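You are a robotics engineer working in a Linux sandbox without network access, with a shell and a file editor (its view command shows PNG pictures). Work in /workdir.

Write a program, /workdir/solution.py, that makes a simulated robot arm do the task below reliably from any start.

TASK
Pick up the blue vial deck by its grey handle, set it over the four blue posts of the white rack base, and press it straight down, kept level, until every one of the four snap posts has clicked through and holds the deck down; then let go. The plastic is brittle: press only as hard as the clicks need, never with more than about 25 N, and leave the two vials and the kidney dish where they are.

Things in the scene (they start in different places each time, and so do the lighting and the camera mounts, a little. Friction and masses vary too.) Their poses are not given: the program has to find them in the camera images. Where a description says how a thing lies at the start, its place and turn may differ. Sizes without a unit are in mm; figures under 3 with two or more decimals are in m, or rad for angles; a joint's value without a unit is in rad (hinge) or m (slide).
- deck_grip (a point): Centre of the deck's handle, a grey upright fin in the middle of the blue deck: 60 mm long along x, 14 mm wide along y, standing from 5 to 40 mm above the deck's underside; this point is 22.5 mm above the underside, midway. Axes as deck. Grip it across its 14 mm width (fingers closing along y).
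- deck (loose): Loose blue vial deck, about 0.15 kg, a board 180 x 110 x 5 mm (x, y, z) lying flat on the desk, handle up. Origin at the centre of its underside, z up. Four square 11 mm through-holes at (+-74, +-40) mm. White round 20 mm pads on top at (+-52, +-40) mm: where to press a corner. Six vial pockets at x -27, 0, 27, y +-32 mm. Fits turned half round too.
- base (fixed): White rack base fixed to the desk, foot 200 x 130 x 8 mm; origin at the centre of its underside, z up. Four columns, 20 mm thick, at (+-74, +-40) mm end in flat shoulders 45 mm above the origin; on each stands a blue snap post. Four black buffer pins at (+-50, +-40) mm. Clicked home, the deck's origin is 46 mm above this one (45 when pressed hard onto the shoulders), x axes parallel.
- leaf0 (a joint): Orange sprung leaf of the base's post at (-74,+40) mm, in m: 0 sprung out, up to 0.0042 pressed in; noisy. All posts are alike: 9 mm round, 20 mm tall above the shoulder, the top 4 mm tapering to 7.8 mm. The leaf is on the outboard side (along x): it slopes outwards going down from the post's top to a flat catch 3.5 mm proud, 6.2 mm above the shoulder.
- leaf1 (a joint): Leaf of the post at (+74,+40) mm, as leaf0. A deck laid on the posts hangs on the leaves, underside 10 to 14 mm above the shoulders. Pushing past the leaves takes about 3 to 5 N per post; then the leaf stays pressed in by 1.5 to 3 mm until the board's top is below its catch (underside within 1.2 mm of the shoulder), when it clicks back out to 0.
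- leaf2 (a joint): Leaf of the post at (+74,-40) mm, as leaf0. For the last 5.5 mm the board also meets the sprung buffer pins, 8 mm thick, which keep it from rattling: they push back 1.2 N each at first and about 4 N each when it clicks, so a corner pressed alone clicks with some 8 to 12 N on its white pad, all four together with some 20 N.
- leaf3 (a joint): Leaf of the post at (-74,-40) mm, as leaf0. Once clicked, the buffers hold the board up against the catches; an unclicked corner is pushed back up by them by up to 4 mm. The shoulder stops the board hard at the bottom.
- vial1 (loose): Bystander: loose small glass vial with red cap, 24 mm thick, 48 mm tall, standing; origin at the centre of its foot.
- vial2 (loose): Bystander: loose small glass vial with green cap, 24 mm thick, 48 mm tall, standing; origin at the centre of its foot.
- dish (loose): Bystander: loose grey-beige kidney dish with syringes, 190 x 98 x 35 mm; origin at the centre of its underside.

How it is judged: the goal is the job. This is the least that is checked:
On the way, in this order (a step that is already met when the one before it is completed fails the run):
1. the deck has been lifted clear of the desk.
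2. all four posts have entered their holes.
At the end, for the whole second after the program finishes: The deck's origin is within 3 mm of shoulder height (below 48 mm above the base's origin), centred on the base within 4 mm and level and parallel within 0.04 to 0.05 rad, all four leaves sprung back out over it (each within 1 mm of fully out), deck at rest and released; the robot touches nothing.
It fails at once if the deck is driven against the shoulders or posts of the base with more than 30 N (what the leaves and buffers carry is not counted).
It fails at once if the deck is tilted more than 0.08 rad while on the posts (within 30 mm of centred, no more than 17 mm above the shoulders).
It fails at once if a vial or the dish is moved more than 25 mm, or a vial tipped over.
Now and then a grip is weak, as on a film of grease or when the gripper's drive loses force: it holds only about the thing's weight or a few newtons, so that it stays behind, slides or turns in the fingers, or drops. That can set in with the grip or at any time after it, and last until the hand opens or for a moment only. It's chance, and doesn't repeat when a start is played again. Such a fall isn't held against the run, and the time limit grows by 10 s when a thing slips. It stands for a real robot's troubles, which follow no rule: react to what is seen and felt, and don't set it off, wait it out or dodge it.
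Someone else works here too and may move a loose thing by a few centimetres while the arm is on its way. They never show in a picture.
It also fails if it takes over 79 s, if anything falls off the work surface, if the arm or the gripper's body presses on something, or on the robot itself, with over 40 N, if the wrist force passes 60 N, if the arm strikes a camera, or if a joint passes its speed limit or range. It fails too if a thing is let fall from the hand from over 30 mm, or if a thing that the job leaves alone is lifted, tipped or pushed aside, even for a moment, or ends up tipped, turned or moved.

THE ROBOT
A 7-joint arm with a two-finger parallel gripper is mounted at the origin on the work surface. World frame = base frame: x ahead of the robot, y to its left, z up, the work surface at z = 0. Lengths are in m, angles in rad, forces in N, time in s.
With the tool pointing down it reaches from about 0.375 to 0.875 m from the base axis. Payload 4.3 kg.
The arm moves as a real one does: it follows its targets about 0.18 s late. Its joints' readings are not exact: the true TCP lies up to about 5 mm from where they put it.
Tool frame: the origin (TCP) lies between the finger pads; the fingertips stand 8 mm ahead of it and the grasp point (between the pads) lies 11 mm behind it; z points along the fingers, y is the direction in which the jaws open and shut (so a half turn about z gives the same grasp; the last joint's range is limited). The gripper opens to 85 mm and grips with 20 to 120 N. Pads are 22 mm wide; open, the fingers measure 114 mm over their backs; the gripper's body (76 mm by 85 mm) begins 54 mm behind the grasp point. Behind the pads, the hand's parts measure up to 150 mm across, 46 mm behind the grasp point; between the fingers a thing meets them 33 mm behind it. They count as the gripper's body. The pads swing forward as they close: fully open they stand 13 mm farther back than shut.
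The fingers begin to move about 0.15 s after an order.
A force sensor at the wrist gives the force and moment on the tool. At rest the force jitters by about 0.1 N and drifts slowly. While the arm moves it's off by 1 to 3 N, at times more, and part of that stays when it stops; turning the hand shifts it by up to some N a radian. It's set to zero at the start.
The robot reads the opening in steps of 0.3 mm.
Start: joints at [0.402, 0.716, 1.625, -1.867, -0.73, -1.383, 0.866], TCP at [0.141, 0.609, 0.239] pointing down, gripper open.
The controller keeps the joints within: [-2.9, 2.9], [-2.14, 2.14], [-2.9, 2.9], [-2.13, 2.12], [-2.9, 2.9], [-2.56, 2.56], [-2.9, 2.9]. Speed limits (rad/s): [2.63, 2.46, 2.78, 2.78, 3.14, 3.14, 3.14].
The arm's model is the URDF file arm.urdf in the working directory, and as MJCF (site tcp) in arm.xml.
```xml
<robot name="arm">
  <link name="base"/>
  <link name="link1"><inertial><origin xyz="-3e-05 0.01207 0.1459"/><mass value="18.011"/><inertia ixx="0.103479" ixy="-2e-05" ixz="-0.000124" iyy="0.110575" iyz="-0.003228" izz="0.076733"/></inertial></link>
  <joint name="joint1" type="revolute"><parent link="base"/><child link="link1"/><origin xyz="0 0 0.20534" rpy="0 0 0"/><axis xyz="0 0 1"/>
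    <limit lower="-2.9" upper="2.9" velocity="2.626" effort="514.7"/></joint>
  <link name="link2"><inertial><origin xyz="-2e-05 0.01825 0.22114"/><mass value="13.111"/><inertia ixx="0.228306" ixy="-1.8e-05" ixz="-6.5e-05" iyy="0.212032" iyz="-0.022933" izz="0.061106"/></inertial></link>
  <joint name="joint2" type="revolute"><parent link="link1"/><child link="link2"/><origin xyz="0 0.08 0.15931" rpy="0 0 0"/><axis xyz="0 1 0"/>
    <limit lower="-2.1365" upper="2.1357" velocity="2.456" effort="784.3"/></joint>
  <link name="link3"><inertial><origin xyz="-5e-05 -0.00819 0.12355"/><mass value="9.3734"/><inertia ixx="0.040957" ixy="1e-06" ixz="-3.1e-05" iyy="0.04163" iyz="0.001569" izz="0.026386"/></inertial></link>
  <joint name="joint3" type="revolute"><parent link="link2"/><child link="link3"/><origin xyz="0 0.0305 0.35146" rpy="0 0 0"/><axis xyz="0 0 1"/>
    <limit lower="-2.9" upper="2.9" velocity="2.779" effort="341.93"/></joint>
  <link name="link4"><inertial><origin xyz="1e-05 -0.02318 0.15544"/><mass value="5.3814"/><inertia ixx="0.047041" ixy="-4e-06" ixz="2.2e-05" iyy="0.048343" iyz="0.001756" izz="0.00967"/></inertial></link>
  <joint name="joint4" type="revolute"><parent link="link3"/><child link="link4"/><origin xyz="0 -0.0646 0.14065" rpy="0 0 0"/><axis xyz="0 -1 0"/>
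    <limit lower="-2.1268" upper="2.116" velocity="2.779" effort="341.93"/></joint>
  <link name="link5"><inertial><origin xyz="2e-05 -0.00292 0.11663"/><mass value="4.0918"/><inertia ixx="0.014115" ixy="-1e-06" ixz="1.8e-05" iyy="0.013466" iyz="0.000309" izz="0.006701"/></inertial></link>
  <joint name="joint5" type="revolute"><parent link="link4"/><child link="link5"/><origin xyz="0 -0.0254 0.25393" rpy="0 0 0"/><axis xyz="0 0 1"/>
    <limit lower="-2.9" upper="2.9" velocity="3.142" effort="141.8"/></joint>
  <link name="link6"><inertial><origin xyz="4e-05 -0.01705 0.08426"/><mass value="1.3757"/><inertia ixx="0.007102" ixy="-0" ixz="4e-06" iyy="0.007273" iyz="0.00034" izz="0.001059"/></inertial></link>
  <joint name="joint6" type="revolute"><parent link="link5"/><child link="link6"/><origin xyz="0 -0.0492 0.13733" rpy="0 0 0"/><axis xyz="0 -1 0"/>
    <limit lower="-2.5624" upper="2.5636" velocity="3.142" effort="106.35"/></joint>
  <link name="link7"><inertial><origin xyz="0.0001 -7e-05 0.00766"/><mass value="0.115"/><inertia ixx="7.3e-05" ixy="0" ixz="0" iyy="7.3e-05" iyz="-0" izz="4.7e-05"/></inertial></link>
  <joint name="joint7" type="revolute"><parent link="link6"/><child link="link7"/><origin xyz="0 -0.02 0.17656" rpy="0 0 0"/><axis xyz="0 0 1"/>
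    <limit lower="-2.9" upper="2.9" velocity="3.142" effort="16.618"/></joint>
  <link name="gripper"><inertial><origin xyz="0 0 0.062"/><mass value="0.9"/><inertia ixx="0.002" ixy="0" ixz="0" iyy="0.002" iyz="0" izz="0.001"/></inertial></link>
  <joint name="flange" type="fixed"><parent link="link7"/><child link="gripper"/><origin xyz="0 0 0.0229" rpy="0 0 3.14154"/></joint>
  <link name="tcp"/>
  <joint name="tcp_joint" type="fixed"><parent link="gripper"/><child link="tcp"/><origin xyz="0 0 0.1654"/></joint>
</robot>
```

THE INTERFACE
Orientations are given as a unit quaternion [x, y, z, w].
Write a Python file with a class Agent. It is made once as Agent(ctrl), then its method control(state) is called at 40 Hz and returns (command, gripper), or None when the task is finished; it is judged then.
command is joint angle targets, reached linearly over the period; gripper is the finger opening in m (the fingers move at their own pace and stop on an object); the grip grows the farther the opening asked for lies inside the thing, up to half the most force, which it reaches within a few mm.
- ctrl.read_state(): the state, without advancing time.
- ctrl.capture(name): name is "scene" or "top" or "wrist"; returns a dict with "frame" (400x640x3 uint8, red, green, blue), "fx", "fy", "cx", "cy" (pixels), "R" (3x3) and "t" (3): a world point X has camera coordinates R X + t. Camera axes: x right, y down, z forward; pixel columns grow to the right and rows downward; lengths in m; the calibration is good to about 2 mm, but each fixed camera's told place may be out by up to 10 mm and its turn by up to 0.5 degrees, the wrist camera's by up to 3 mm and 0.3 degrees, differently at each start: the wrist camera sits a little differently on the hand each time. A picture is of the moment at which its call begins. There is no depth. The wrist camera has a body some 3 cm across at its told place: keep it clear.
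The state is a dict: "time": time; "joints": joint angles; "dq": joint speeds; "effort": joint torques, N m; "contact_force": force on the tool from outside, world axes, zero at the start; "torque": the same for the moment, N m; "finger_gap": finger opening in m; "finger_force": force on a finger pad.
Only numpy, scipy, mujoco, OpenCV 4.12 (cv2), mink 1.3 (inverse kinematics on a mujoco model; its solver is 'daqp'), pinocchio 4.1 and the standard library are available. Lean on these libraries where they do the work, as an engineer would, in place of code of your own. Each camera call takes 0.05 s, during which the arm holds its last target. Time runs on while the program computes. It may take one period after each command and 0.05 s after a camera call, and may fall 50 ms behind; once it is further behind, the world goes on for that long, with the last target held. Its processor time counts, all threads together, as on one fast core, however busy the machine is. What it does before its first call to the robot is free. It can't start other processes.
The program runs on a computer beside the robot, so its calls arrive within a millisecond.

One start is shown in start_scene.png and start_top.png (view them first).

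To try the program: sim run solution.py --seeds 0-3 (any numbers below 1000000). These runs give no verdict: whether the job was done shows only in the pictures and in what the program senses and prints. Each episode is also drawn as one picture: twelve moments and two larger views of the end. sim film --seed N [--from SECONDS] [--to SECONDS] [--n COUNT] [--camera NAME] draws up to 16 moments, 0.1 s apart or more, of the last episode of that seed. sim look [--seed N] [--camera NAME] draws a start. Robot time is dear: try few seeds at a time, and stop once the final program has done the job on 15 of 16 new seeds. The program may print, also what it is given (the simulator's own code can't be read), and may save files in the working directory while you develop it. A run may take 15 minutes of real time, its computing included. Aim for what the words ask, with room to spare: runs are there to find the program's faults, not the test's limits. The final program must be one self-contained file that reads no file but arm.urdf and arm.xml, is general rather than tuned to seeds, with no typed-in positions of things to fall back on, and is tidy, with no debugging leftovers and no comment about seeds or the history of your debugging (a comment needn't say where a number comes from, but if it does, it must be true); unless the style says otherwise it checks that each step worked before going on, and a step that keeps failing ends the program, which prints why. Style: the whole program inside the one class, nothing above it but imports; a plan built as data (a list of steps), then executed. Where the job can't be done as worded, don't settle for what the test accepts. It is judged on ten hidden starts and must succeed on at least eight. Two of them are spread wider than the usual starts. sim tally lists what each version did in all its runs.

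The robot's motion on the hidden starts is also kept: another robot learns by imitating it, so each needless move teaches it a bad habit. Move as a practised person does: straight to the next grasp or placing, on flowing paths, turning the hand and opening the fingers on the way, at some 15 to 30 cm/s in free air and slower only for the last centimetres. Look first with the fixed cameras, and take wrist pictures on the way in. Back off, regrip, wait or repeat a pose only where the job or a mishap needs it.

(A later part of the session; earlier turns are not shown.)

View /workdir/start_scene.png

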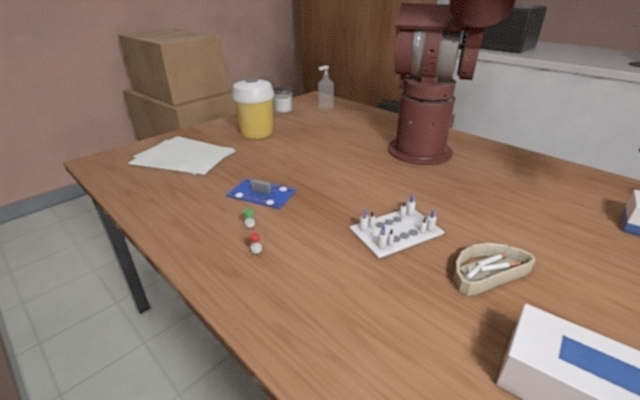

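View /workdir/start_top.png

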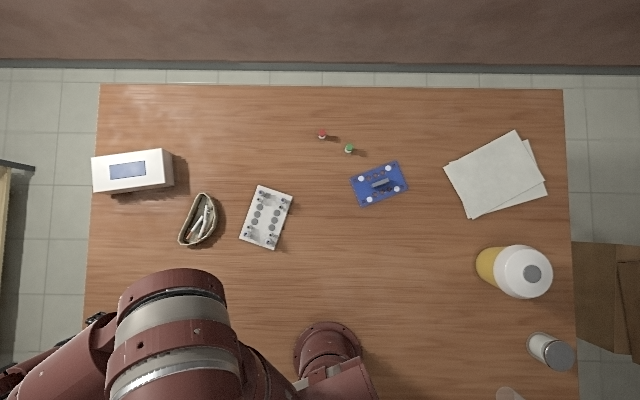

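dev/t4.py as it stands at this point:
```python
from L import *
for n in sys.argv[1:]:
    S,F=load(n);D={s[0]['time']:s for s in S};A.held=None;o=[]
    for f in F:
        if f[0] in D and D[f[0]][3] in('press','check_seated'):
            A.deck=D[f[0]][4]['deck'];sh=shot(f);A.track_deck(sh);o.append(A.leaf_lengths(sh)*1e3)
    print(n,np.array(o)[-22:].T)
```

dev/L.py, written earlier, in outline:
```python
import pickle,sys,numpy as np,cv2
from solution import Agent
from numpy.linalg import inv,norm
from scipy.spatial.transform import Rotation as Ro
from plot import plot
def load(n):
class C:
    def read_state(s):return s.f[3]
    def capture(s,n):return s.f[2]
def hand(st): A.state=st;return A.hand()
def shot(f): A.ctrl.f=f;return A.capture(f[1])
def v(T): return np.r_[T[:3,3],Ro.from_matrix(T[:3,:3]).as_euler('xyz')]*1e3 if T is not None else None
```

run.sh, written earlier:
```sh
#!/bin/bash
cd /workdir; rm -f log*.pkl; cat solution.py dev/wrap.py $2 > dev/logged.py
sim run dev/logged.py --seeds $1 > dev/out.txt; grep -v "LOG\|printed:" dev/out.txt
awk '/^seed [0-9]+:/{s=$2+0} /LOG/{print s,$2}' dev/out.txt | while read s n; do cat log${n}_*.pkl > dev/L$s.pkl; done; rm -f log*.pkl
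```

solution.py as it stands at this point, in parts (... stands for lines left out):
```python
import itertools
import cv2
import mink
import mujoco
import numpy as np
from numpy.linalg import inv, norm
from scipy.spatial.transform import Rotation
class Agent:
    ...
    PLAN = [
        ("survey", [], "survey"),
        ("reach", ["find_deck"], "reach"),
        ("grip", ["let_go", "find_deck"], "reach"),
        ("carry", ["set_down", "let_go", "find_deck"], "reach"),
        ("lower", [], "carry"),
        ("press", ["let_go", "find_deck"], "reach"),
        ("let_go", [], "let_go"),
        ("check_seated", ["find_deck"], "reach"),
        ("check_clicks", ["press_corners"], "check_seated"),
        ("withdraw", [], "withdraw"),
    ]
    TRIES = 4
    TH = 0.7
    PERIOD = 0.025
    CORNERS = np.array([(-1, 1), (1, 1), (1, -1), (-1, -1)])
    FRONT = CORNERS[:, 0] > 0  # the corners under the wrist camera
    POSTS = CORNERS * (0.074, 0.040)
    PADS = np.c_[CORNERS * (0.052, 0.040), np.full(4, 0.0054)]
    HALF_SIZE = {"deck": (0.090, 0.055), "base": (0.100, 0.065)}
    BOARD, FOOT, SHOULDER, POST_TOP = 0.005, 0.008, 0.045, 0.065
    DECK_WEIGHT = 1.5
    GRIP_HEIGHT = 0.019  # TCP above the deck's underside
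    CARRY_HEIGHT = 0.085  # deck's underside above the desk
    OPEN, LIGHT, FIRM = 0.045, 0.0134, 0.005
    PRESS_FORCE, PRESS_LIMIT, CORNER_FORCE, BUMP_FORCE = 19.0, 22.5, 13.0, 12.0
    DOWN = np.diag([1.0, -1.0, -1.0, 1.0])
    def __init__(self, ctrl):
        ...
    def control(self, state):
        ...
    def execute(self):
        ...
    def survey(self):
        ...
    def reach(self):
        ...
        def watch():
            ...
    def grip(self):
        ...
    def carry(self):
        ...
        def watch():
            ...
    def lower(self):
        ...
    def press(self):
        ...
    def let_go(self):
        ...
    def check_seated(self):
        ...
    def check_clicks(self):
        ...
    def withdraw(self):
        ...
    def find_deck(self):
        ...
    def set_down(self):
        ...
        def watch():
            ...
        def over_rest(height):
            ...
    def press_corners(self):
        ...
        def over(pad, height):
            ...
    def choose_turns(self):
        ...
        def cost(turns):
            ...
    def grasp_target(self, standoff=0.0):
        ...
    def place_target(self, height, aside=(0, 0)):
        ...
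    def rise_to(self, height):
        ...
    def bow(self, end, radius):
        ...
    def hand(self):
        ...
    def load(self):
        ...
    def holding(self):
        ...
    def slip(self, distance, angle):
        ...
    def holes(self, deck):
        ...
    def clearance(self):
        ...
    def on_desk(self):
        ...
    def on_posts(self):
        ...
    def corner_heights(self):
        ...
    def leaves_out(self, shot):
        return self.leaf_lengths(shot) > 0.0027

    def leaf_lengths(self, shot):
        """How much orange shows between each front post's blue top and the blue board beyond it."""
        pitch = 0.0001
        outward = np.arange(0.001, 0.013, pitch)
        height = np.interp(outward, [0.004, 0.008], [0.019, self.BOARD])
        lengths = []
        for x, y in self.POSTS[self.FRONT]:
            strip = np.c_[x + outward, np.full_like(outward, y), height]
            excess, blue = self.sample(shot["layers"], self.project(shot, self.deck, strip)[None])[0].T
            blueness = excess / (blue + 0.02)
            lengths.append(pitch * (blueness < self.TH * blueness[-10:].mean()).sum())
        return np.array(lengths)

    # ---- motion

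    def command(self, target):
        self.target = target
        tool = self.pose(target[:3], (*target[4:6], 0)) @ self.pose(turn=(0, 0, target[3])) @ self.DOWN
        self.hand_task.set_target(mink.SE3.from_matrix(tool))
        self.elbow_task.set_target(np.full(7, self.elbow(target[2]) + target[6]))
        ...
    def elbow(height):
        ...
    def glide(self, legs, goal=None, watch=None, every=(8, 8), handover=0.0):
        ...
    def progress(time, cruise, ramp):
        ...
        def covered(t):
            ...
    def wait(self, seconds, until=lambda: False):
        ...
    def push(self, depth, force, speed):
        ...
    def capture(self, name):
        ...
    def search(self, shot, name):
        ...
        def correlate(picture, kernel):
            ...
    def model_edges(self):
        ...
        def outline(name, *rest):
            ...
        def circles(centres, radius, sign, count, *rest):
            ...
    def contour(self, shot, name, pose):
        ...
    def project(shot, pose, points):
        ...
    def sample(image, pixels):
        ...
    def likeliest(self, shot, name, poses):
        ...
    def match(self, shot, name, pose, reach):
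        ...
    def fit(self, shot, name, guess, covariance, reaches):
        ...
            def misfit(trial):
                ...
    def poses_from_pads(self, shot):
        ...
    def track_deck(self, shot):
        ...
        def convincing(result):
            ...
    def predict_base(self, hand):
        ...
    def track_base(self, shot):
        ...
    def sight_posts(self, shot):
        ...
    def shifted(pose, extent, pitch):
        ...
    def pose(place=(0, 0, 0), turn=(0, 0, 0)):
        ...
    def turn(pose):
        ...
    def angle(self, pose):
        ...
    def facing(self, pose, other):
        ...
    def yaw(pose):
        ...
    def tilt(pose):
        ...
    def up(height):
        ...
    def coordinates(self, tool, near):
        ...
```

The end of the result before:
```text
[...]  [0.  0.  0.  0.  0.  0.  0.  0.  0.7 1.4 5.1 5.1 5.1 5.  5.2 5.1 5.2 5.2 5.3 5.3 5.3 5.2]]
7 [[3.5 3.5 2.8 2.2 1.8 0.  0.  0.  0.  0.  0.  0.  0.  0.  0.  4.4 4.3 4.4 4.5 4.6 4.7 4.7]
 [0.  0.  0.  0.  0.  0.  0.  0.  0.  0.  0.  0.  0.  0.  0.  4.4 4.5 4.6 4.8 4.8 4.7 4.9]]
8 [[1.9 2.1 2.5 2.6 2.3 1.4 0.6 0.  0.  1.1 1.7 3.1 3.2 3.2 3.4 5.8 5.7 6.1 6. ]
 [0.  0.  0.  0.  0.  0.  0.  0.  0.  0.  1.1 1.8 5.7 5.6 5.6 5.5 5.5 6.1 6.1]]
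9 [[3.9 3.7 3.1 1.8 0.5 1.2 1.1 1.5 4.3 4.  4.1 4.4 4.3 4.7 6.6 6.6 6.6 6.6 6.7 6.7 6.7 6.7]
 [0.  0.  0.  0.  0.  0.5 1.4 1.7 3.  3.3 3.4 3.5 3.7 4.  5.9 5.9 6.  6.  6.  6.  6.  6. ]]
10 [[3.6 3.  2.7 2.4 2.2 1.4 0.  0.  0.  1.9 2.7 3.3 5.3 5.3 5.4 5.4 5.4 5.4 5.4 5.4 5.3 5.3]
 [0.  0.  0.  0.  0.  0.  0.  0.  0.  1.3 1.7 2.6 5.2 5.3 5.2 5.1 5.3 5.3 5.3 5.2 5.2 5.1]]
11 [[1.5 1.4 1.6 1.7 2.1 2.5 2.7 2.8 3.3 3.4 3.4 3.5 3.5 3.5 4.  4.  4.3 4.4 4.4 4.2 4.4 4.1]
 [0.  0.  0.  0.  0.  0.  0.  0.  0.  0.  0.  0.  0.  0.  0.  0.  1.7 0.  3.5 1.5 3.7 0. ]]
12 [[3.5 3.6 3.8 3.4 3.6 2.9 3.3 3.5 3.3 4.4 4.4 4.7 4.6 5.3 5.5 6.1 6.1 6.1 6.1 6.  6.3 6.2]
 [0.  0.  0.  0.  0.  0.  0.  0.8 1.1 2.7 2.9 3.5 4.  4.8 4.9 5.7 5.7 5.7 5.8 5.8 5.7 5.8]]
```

```bash
cd /workdir; python3 - <<'E'
exec(open('dev/ed.py').read())
rep("    TH = 0.7\n","")
between('        lengths = []\n','    # ---- motion','''        def length(x, y):
            strip = np.c_[x + outward, np.full_like(outward, y), height]
            excess, blue = self.sample(shot["layers"], self.project(shot, self.deck, strip)[None])[0].T
            blueness = excess / (blue + 0.02)
            return pitch * (blueness < 0.45 * blueness[-10:].mean()).sum()

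        return np.array([max(length(x, y + aside) for aside in (-0.001, 0, 0.001)) for x, y in self.POSTS[self.FRONT]])

''')
rep("self.BOARD])\n        def length","self.BOARD])\n\n        def length")
save()
E
python3 dev/t4.py 2 7 8 9 10 11 12
```

```text
2 [[0.  0.  0.  0.  0.  1.1 1.4 1.5 1.7 1.7 4.6 4.6 4.6 4.6 4.7 4.7 4.7 4.8 4.8 4.9 4.8 4.9]
 [0.  0.  0.  0.  0.  0.  0.  0.  0.  1.  4.2 4.1 4.2 4.3 4.2 4.2 4.3 4.4 4.4 4.4 4.4 4.4]]
7 [[2.8 2.5 1.8 1.1 0.5 0.  0.  0.  0.  0.  0.  0.  0.  0.  0.  3.8 3.7 3.7 3.6 3.6 3.5 3.7]
 [0.  0.  0.  0.  0.  0.  0.  0.  0.  0.  0.  0.  0.  0.  0.  3.8 4.  3.9 4.1 4.2 4.  4. ]]
8 [[0.9 1.3 1.6 1.8 1.5 0.  0.  0.  0.  0.  0.5 2.2 2.2 2.3 2.5 5.2 5.3 5.4 5.4]
 [0.  0.9 2.  0.  0.  0.  0.  0.  0.  0.  0.7 1.4 4.8 4.8 4.8 4.8 4.9 5.1 5.1]]
9 [[3.5 3.4 2.3 1.8 0.  0.  0.7 0.7 2.7 2.7 2.9 3.2 3.3 3.8 5.9 5.8 5.9 5.8 5.8 5.8 5.9 6. ]
 [0.  0.  0.  0.  0.  0.6 1.3 1.5 2.6 2.8 3.  2.9 3.2 3.5 5.3 5.2 5.3 5.3 5.3 5.3 5.3 5.3]]
10 [[2.9 2.4 1.8 1.4 1.2 0.  0.  0.  0.  0.  1.3 2.1 4.4 4.4 4.8 4.7 4.8 4.8 4.7 4.8 4.7 4.6]
 [0.  0.  0.6 0.  0.  0.  0.  0.  0.  0.6 1.  1.9 4.5 4.5 4.4 4.5 4.5 4.5 4.6 4.6 4.4 4.2]]
11 [[0.  0.  0.  0.8 1.  1.4 1.5 2.  2.4 2.4 2.5 2.6 2.6 2.6 3.  3.  3.1 3.1 3.2 3.1 3.2 3. ]
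 [0.  0.  0.  0.  0.  0.  0.  0.  0.  0.  0.  0.  0.  0.  1.1 0.  2.  0.  2.4 1.7 2.2 0. ]]
12 [[3.2 3.  3.1 2.6 2.3 2.1 2.3 2.4 2.1 3.5 3.6 3.7 3.8 4.3 4.5 5.4 5.4 5.4 5.5 5.5 5.5 5.5]
 [0.  0.  0.  0.  0.  0.4 0.8 1.3 1.4 2.7 3.  3.1 3.4 3.9 4.2 4.9 4.9 4.8 5.  4.9 5.  4.9]]
```

```bash
cd /workdir; sed -i 's/leaf_lengths(shot) > 0.0027/leaf_lengths(shot) > 0.003/' solution.py; sed -i 's/^sim run dev\/logged.py --seeds $1 >/sim run dev\/logged.py --seeds "$1" >/' dev/run.sh; dev/run.sh 11,13,14,15; python3 dev/sum.py 11 13 14 15;cp a.png b.png; python3 dev/L.py 11 4 17 >/dev/null
```

View /workdir/b.png

View /workdir/a.png

```text
seed 11: ran (19.95 s, 0.12 s of it while the program computed)
  peaks (forces smoothed over 0.04 s; joint_speed as a share of its limit): {'wrist_N': 29.28, 'joint_speed': 0.37}
    Pressed with 20.0 N.
    Corners sprang back by [1.3 1.4 1.2 1.2] mm.
    The deck is clicked home.
    END 17.3 skew -5.1
    TRUTH leaf_lengths front [4.  4.1] rear True [4.5 4.9] holes [-0.38 -0.2   3.03] [3.  3.2 3.1 2.8]
seed 13: ran (24.58 s, 0.13 s of it while the program computed)
  peaks (forces smoothed over 0.04 s; joint_speed as a share of its limit): {'wrist_N': 26.01, 'joint_speed': 0.3}; upsets: ['deck was moved 32 mm at 2.9 s']
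    Pressed with 19.7 N.
    16.8 s, check_seated: one end of the deck rides on the tips of its leaves
    Pressed with 19.2 N.
    Corners sprang back by [1.1 1.3 1.4 1.2] mm.
    The deck is clicked home.
    END 21.9 skew -11.0
    TRUTH leaf_lengths front [5.1 5. ] rear True [4.3 4. ] holes [0.64 1.06 1.48] [1.3 1.5 1.6 1.5]
seed 14: ran (21.42 s, 0.12 s of it while the program computed)
  peaks (forces smoothed over 0.04 s; joint_speed as a share of its limit): {'wrist_N': 19.18, 'joint_speed': 0.57}
    Pressed with 20.1 N.
    Corners sprang back by [1.4 1.1 0.9 1.3] mm.
    The deck is clicked home.
    END 18.8 skew -10.4
    TRUTH leaf_lengths front [5.8 5.2] rear True [3.5 4.2] holes [0.67 0.3  1.22] [1.2 1.4 1.3 1. ]
seed 15: ran (18.97 s, 0.14 s of it while the program computed)
  peaks (forces smoothed over 0.04 s; joint_speed as a share of its limit): {'wrist_N': 27.41, 'joint_speed': 0.37}
    Pressed with 19.8 N.
    Corners sprang back by [1.4 0.9 0.6 1. ] mm.
    The deck is clicked home.
    END 16.3 skew -12.3
    TRUTH leaf_lengths front [5.  4.7] rear True [3.8 3.6] holes [0.54 0.04 4.8 ] [5.2 5.3 4.4 4.3]
seed 11 drawn, picture: /workdir/pics/film_18_11.png
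seed 13 drawn, picture: /workdir/pics/film_18_13.png
seed 14 drawn, picture: /workdir/pics/film_18_14.png
seed 15 drawn, picture: /workdir/pics/film_18_15.png
4 run
11 survey@0.0(0) reach@0.2(2) grip@4.0(1) carry@4.4(29) lower@7.6(-1) press@10.6(19) let_go@16.0(19) check_seated@16.3(1) check_clicks@16.5(0) withdraw@16.6(1) @17.3(2)
13 survey@0.0(0) reach@0.2(2) grip@4.5(5) carry@5.0(26) lower@7.7(-1) press@10.7(19) let_go@16.3(19) check_seated@16.6(0) reach@16.8(0) grip@17.6(1) press@18.0(18) let_go@20.7(19) check_seated@20.9(1) check_clicks@21.1(0) withdraw@21.2(1) @21.9(1)
14 survey@0.0(0) reach@0.2(2) grip@4.6(0) carry@5.1(13) lower@8.8(-1) press@11.8(19) let_go@17.5(19) check_seated@17.8(0) check_clicks@17.9(0) withdraw@18.1(1) @18.8(0)
15 survey@0.0(0) reach@0.2(1) grip@4.0(3) carry@4.5(31) lower@7.8(-1) press@10.9(19) let_go@15.0(19) check_seated@15.3(1) check_clicks@15.5(0) withdraw@15.6(1) @16.3(1)
```

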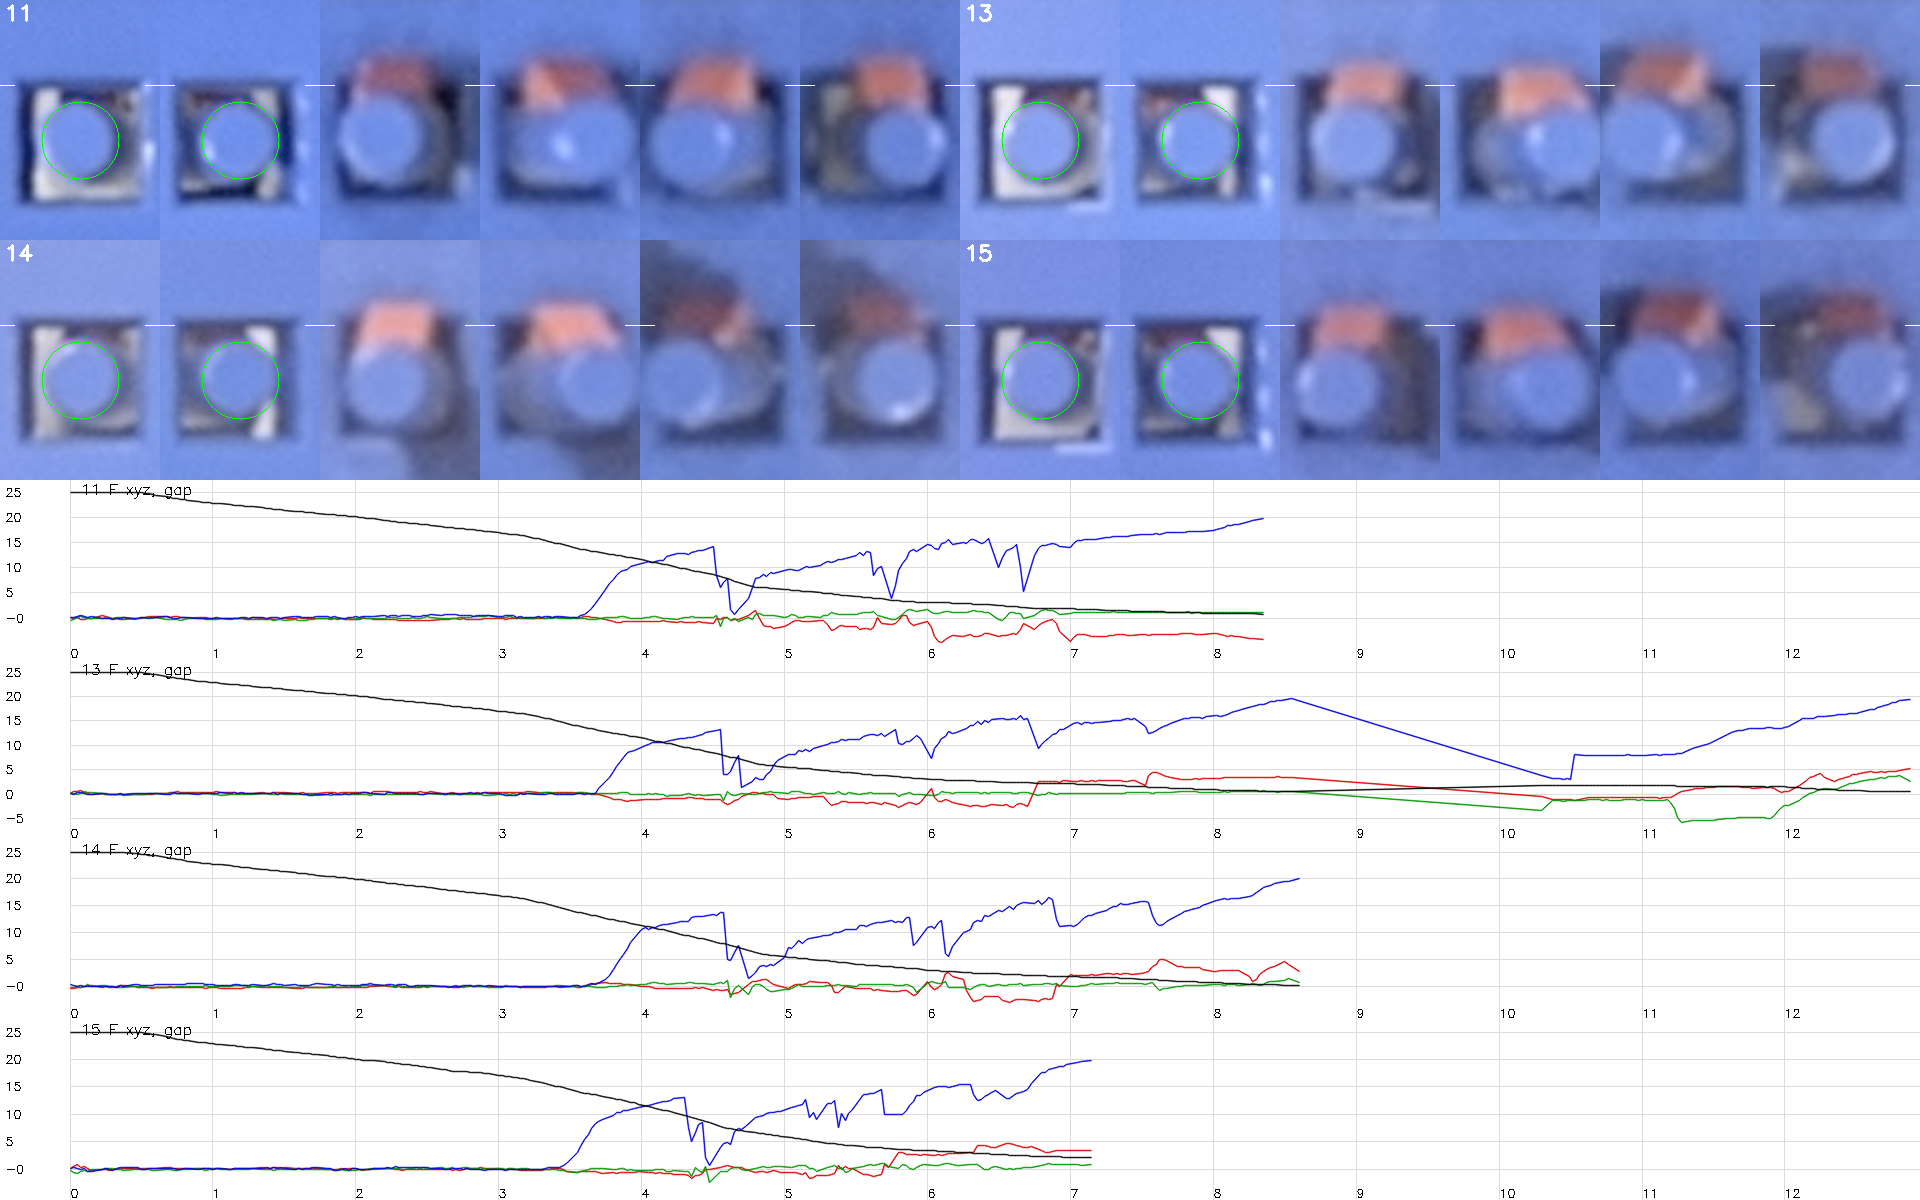

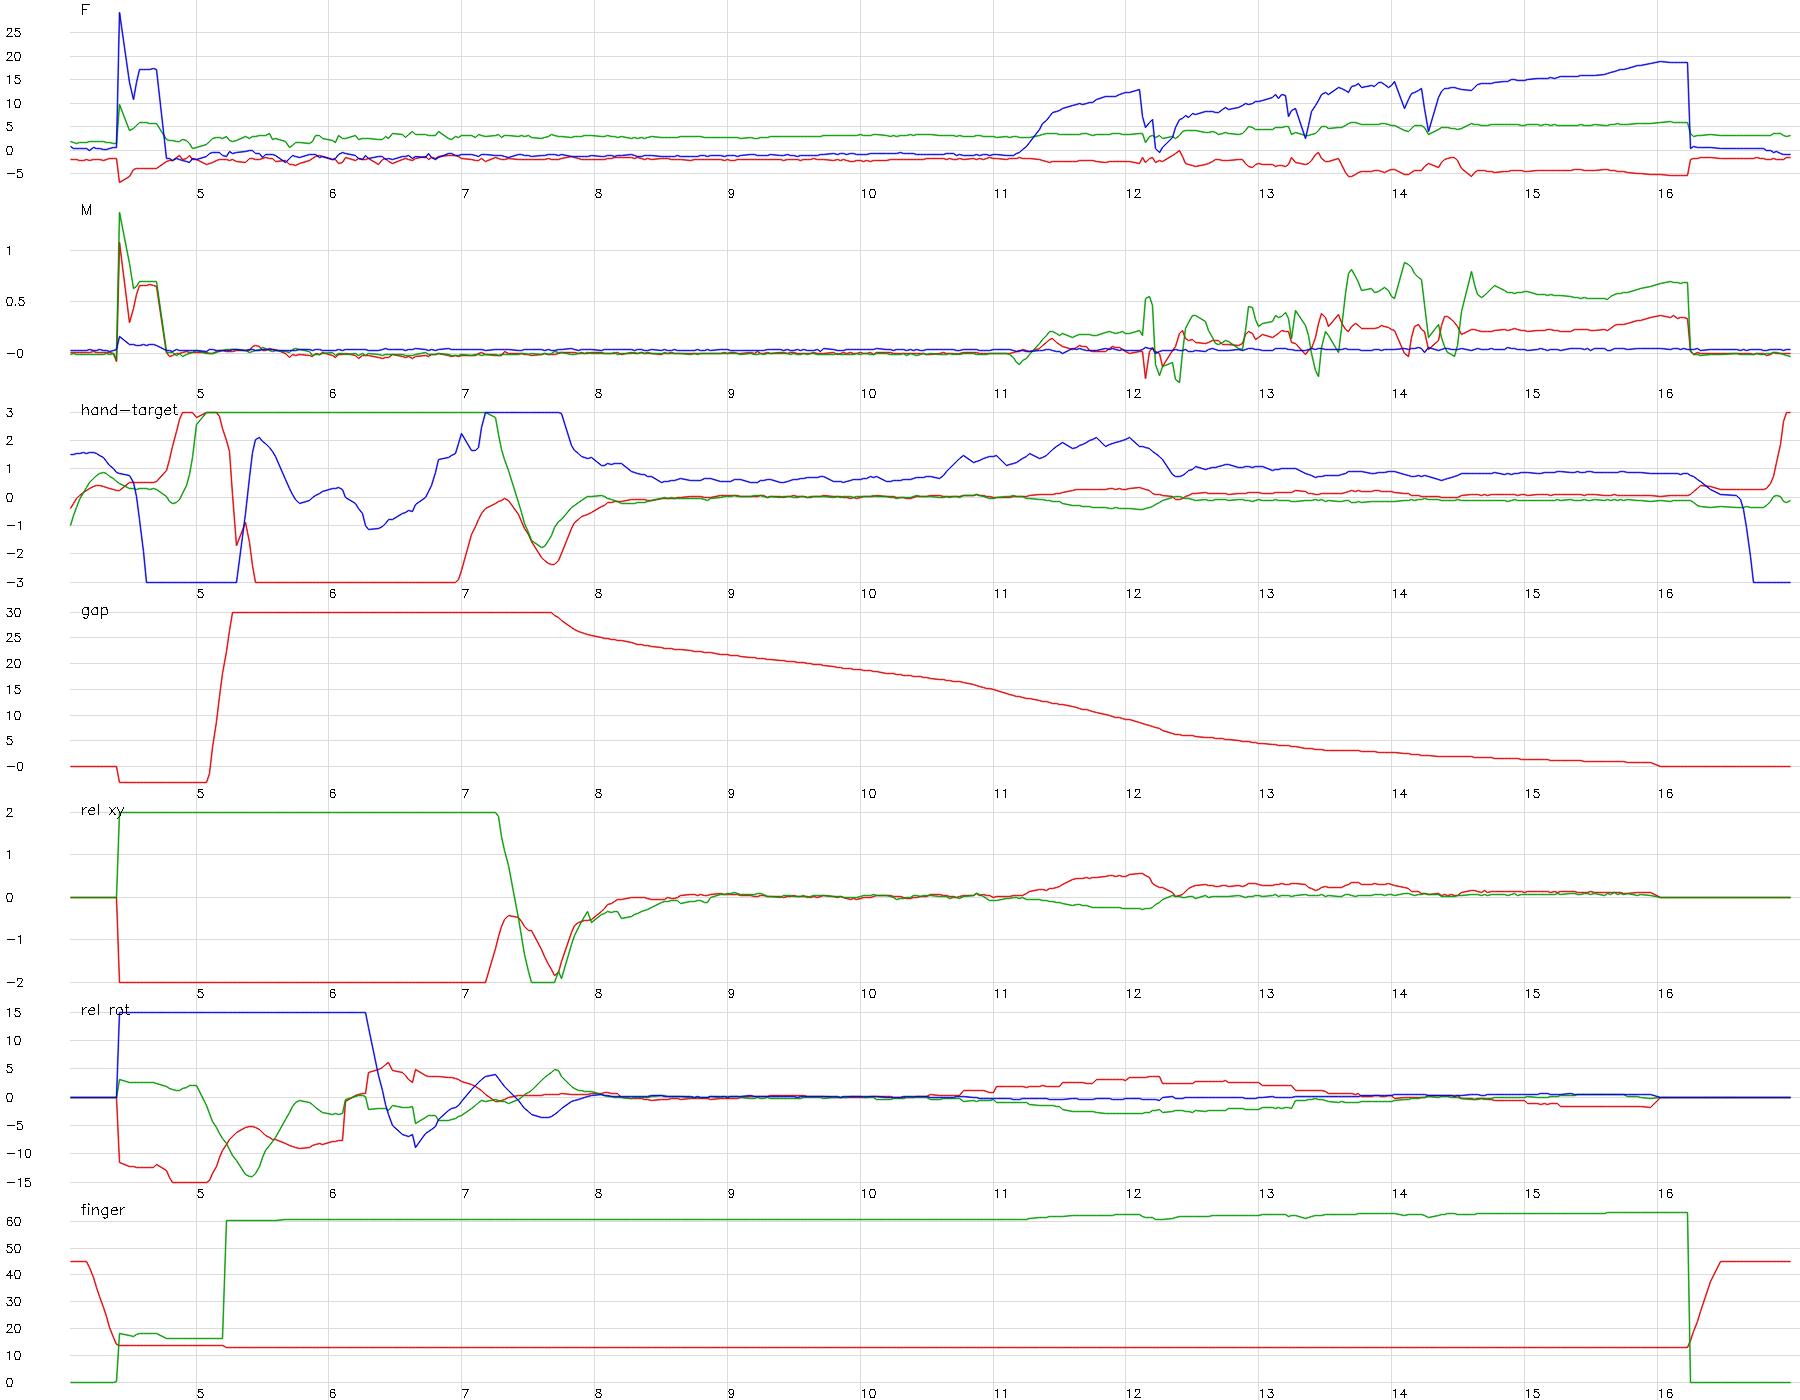

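```bash
cd /workdir; cat > dev/t10.py <<'E'
from L import *
for n in sys.argv[1:]:
  S,F=load(n);D={s[0]['time']:s for s in S};I=[f for f in F if f[0] in D];k=[i for i,f in enumerate(I) if D[f[0]][3]=='let_go'][0]
  for f in I[k-2:k+4]:
    e=D[f[0]][4];A.base=e['base'];A.deck=e['deck'];print(n,'%.2f'%f[0],D[f[0]][3],A.holes(e['deck']).mean(0)*1e3,A.holes(e['deck'])[:,2]*1e3,A.leaf_lengths(shot(f))*1e3,v(A.DOWN@inv(hand(f[3]))@e['deck']))
E
python3 dev/t10.py 11 13 14 15;  python3 dev/L.py 15 4 9 | grep carry | tail -12| sed 's/deck.*base//'
```

```text
11 15.88 press [0.11 0.06 0.84] [0.73 0.79 0.94 0.88] [4.4 4.2] [ -0.24  -2.68 -19.04 -12.89   1.52   1.26]
11 15.95 press [0.11 0.07 0.83] [0.72 0.77 0.94 0.88] [4.4 4.2] [ -0.24  -2.65 -19.03 -13.16   1.58   1.21]
11 16.02 let_go [0.12 0.08 0.84] [0.7  0.83 0.98 0.85] [4.4 4.2] [ -0.2   -2.64 -19.02 -12.95   1.     1.09]
11 16.32 check_seated [0.17 0.09 2.07] [1.91 2.14 2.24 2.01] [4.1 4.1] [ -0.62  -2.58 -17.5  -12.19   1.52   1.53]
11 16.40 check_seated [0.11 0.08 2.11] [2.07 2.2  2.15 2.02] [4.2 4.1] [ -0.64  -2.53 -17.17 -10.15   2.04   1.39]
11 16.48 check_clicks [0.07 0.08 2.16] [2.15 2.13 2.18 2.2 ] [4.3 4. ] [ -0.59  -2.52 -16.97 -11.27   2.79   1.54]
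13 16.18 press [1.29 0.02 0.56] [0.3  0.85 0.81 0.27] [4.8 4.5] [ -0.35  -3.41 -19.87  -3.15  -0.45  -0.2 ]
13 16.26 press [1.32 0.02 0.5 ] [0.27 0.79 0.73 0.21] [4.8 4.5] [ -0.34  -3.39 -19.89  -2.87  -0.31  -0.12]
13 16.33 let_go [1.31 0.03 0.5 ] [0.28 0.73 0.72 0.27] [4.8 4.4] [ -0.35  -3.41 -19.89  -3.48   0.24  -0.11]
13 16.63 check_seated [1.36 0.06 1.73] [1.44 2.01 2.03 1.46] [4.7 4.2] [ -0.11  -3.42 -18.39  -3.95  -1.02   0.11]
13 16.71 check_seated [1.44 0.02 1.77] [1.47 2.24 2.07 1.31] [4.5 4.2] [  0.08  -3.39 -18.12  -1.35  -2.65   0.3 ]
13 16.78 reach [1.44 0.01 1.79] [1.63 2.16 1.95 1.42] [4.4 4.2] [  0.15  -3.31 -17.98  -0.69  -1.27   0.37]
14 17.35 press [ 0.98 -0.01  0.23] [0.12 0.24 0.35 0.23] [5.6 5. ] [ -0.42  -2.49 -20.28   0.54  -2.18   0.07]
14 17.43 press [0.99 0.   0.18] [0.08 0.09 0.29 0.28] [5.7 5. ] [ -0.46  -2.52 -20.29  -0.57  -1.25   0.22]
14 17.50 let_go [ 1.04 -0.04  0.08] [-0.12  0.21  0.28 -0.06] [5.6 5. ] [ -0.39  -2.51 -20.35   1.16  -3.52   0.78]
14 17.80 check_seated [1.09 0.   1.3 ] [1.33 1.33 1.27 1.27] [5.6 4.9] [ -0.15  -2.42 -18.9    3.04  -1.78  -0.25]
14 17.88 check_seated [1.01 0.02 1.29] [1.31 1.15 1.27 1.43] [5.5 5. ] [ -0.09  -2.32 -18.65   1.    -1.11  -0.14]
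14 17.95 check_clicks [ 1.04 -0.02  1.39] [1.64 1.28 1.14 1.5 ] [5.6 5. ] [  0.03  -2.3  -18.41   4.34  -0.03  -0.06]
15 14.89 press [ 1.3  -0.1   2.18] [2.05 2.77 2.32 1.6 ] [4.6 4.2] [  0.2    1.03 -18.79   3.56   3.48  -0.85]
15 14.97 press [ 1.28 -0.1   2.24] [2.23 2.69 2.26 1.79] [4.7 4.2] [  0.18   1.01 -18.72   3.39   5.24  -0.72]
15 15.04 let_go [ 1.27 -0.09  2.21] [2.25 2.66 2.18 1.77] [4.6 4.3] [  0.16   1.02 -18.72   3.99   5.62  -1.08]
15 15.34 check_seated [ 1.33 -0.12  3.18] [3.54 3.78 2.82 2.59] [4.5 4. ] [  0.44   0.96 -17.49   9.87   6.29  -1.01]
15 15.42 check_seated [ 1.27 -0.09  3.12] [3.37 3.39 2.88 2.86] [4.4 4.1] [  0.51   1.01 -17.29   4.4    7.32  -0.01]
15 15.49 check_clicks [ 1.29 -0.15  3.28] [3.85 3.69 2.71 2.87] [4.5 4.4] [  0.62   0.98 -17.    10.34   8.26  -0.59]
15 5.82 carry [498.68  44.43 103.98]  [ 510.  -220.     0.     0.     0.  -392.7] 13.0 60.4
16 5.99 carry [500.67   7.52 104.3 ]  [ 510.  -220.     0.     0.     0.  -392.7] 13.0 60.4
17 6.17 carry [499.89 -29.85 104.31]  [ 510.  -220.     0.     0.     0.  -392.7] 13.0 60.4
18 6.34 carry [502.38 -67.05 105.1 ]  [ 504.46 -229.45   -0.02   -2.62   -2.28 -388.3 ] 13.0 60.4
19 6.52 carry [ 504.49 -103.66  105.22]  [ 506.43 -228.62    0.71   -1.16    0.1  -384.71] 13.0 60.4
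20 6.69 carry [ 504.28 -139.47  105.05]  [ 506.67 -228.2     0.21   -6.98    1.81 -378.13] 13.0 60.4
21 6.87 carry [ 503.9  -169.79  105.35]  [ 507.18 -227.61    0.2    -7.21    1.77 -377.03] 13.0 60.4
22 7.04 carry [ 505.25 -193.26  104.85]  [ 507.44 -227.37    0.12   -7.22    2.32 -377.26] 13.0 60.4
23 7.22 carry [ 506.23 -211.97  103.89]  [ 507.44 -227.37    0.12   -7.22    2.32 -377.26] 13.0 60.4
24 7.39 carry [ 506.89 -222.95  103.2 ]  [ 507.44 -227.37    0.12   -7.22    2.32 -377.26] 13.0 60.4
25 7.57 carry [ 507.84 -225.72  100.98]  [ 507.44 -227.37    0.12   -7.22    2.32 -377.26] 13.0 60.4
26 7.74 carry [ 505.82 -228.29   97.52]  [ 507.67 -226.7     0.12   -7.22    2.32 -377.26] 13.0 60.4
```

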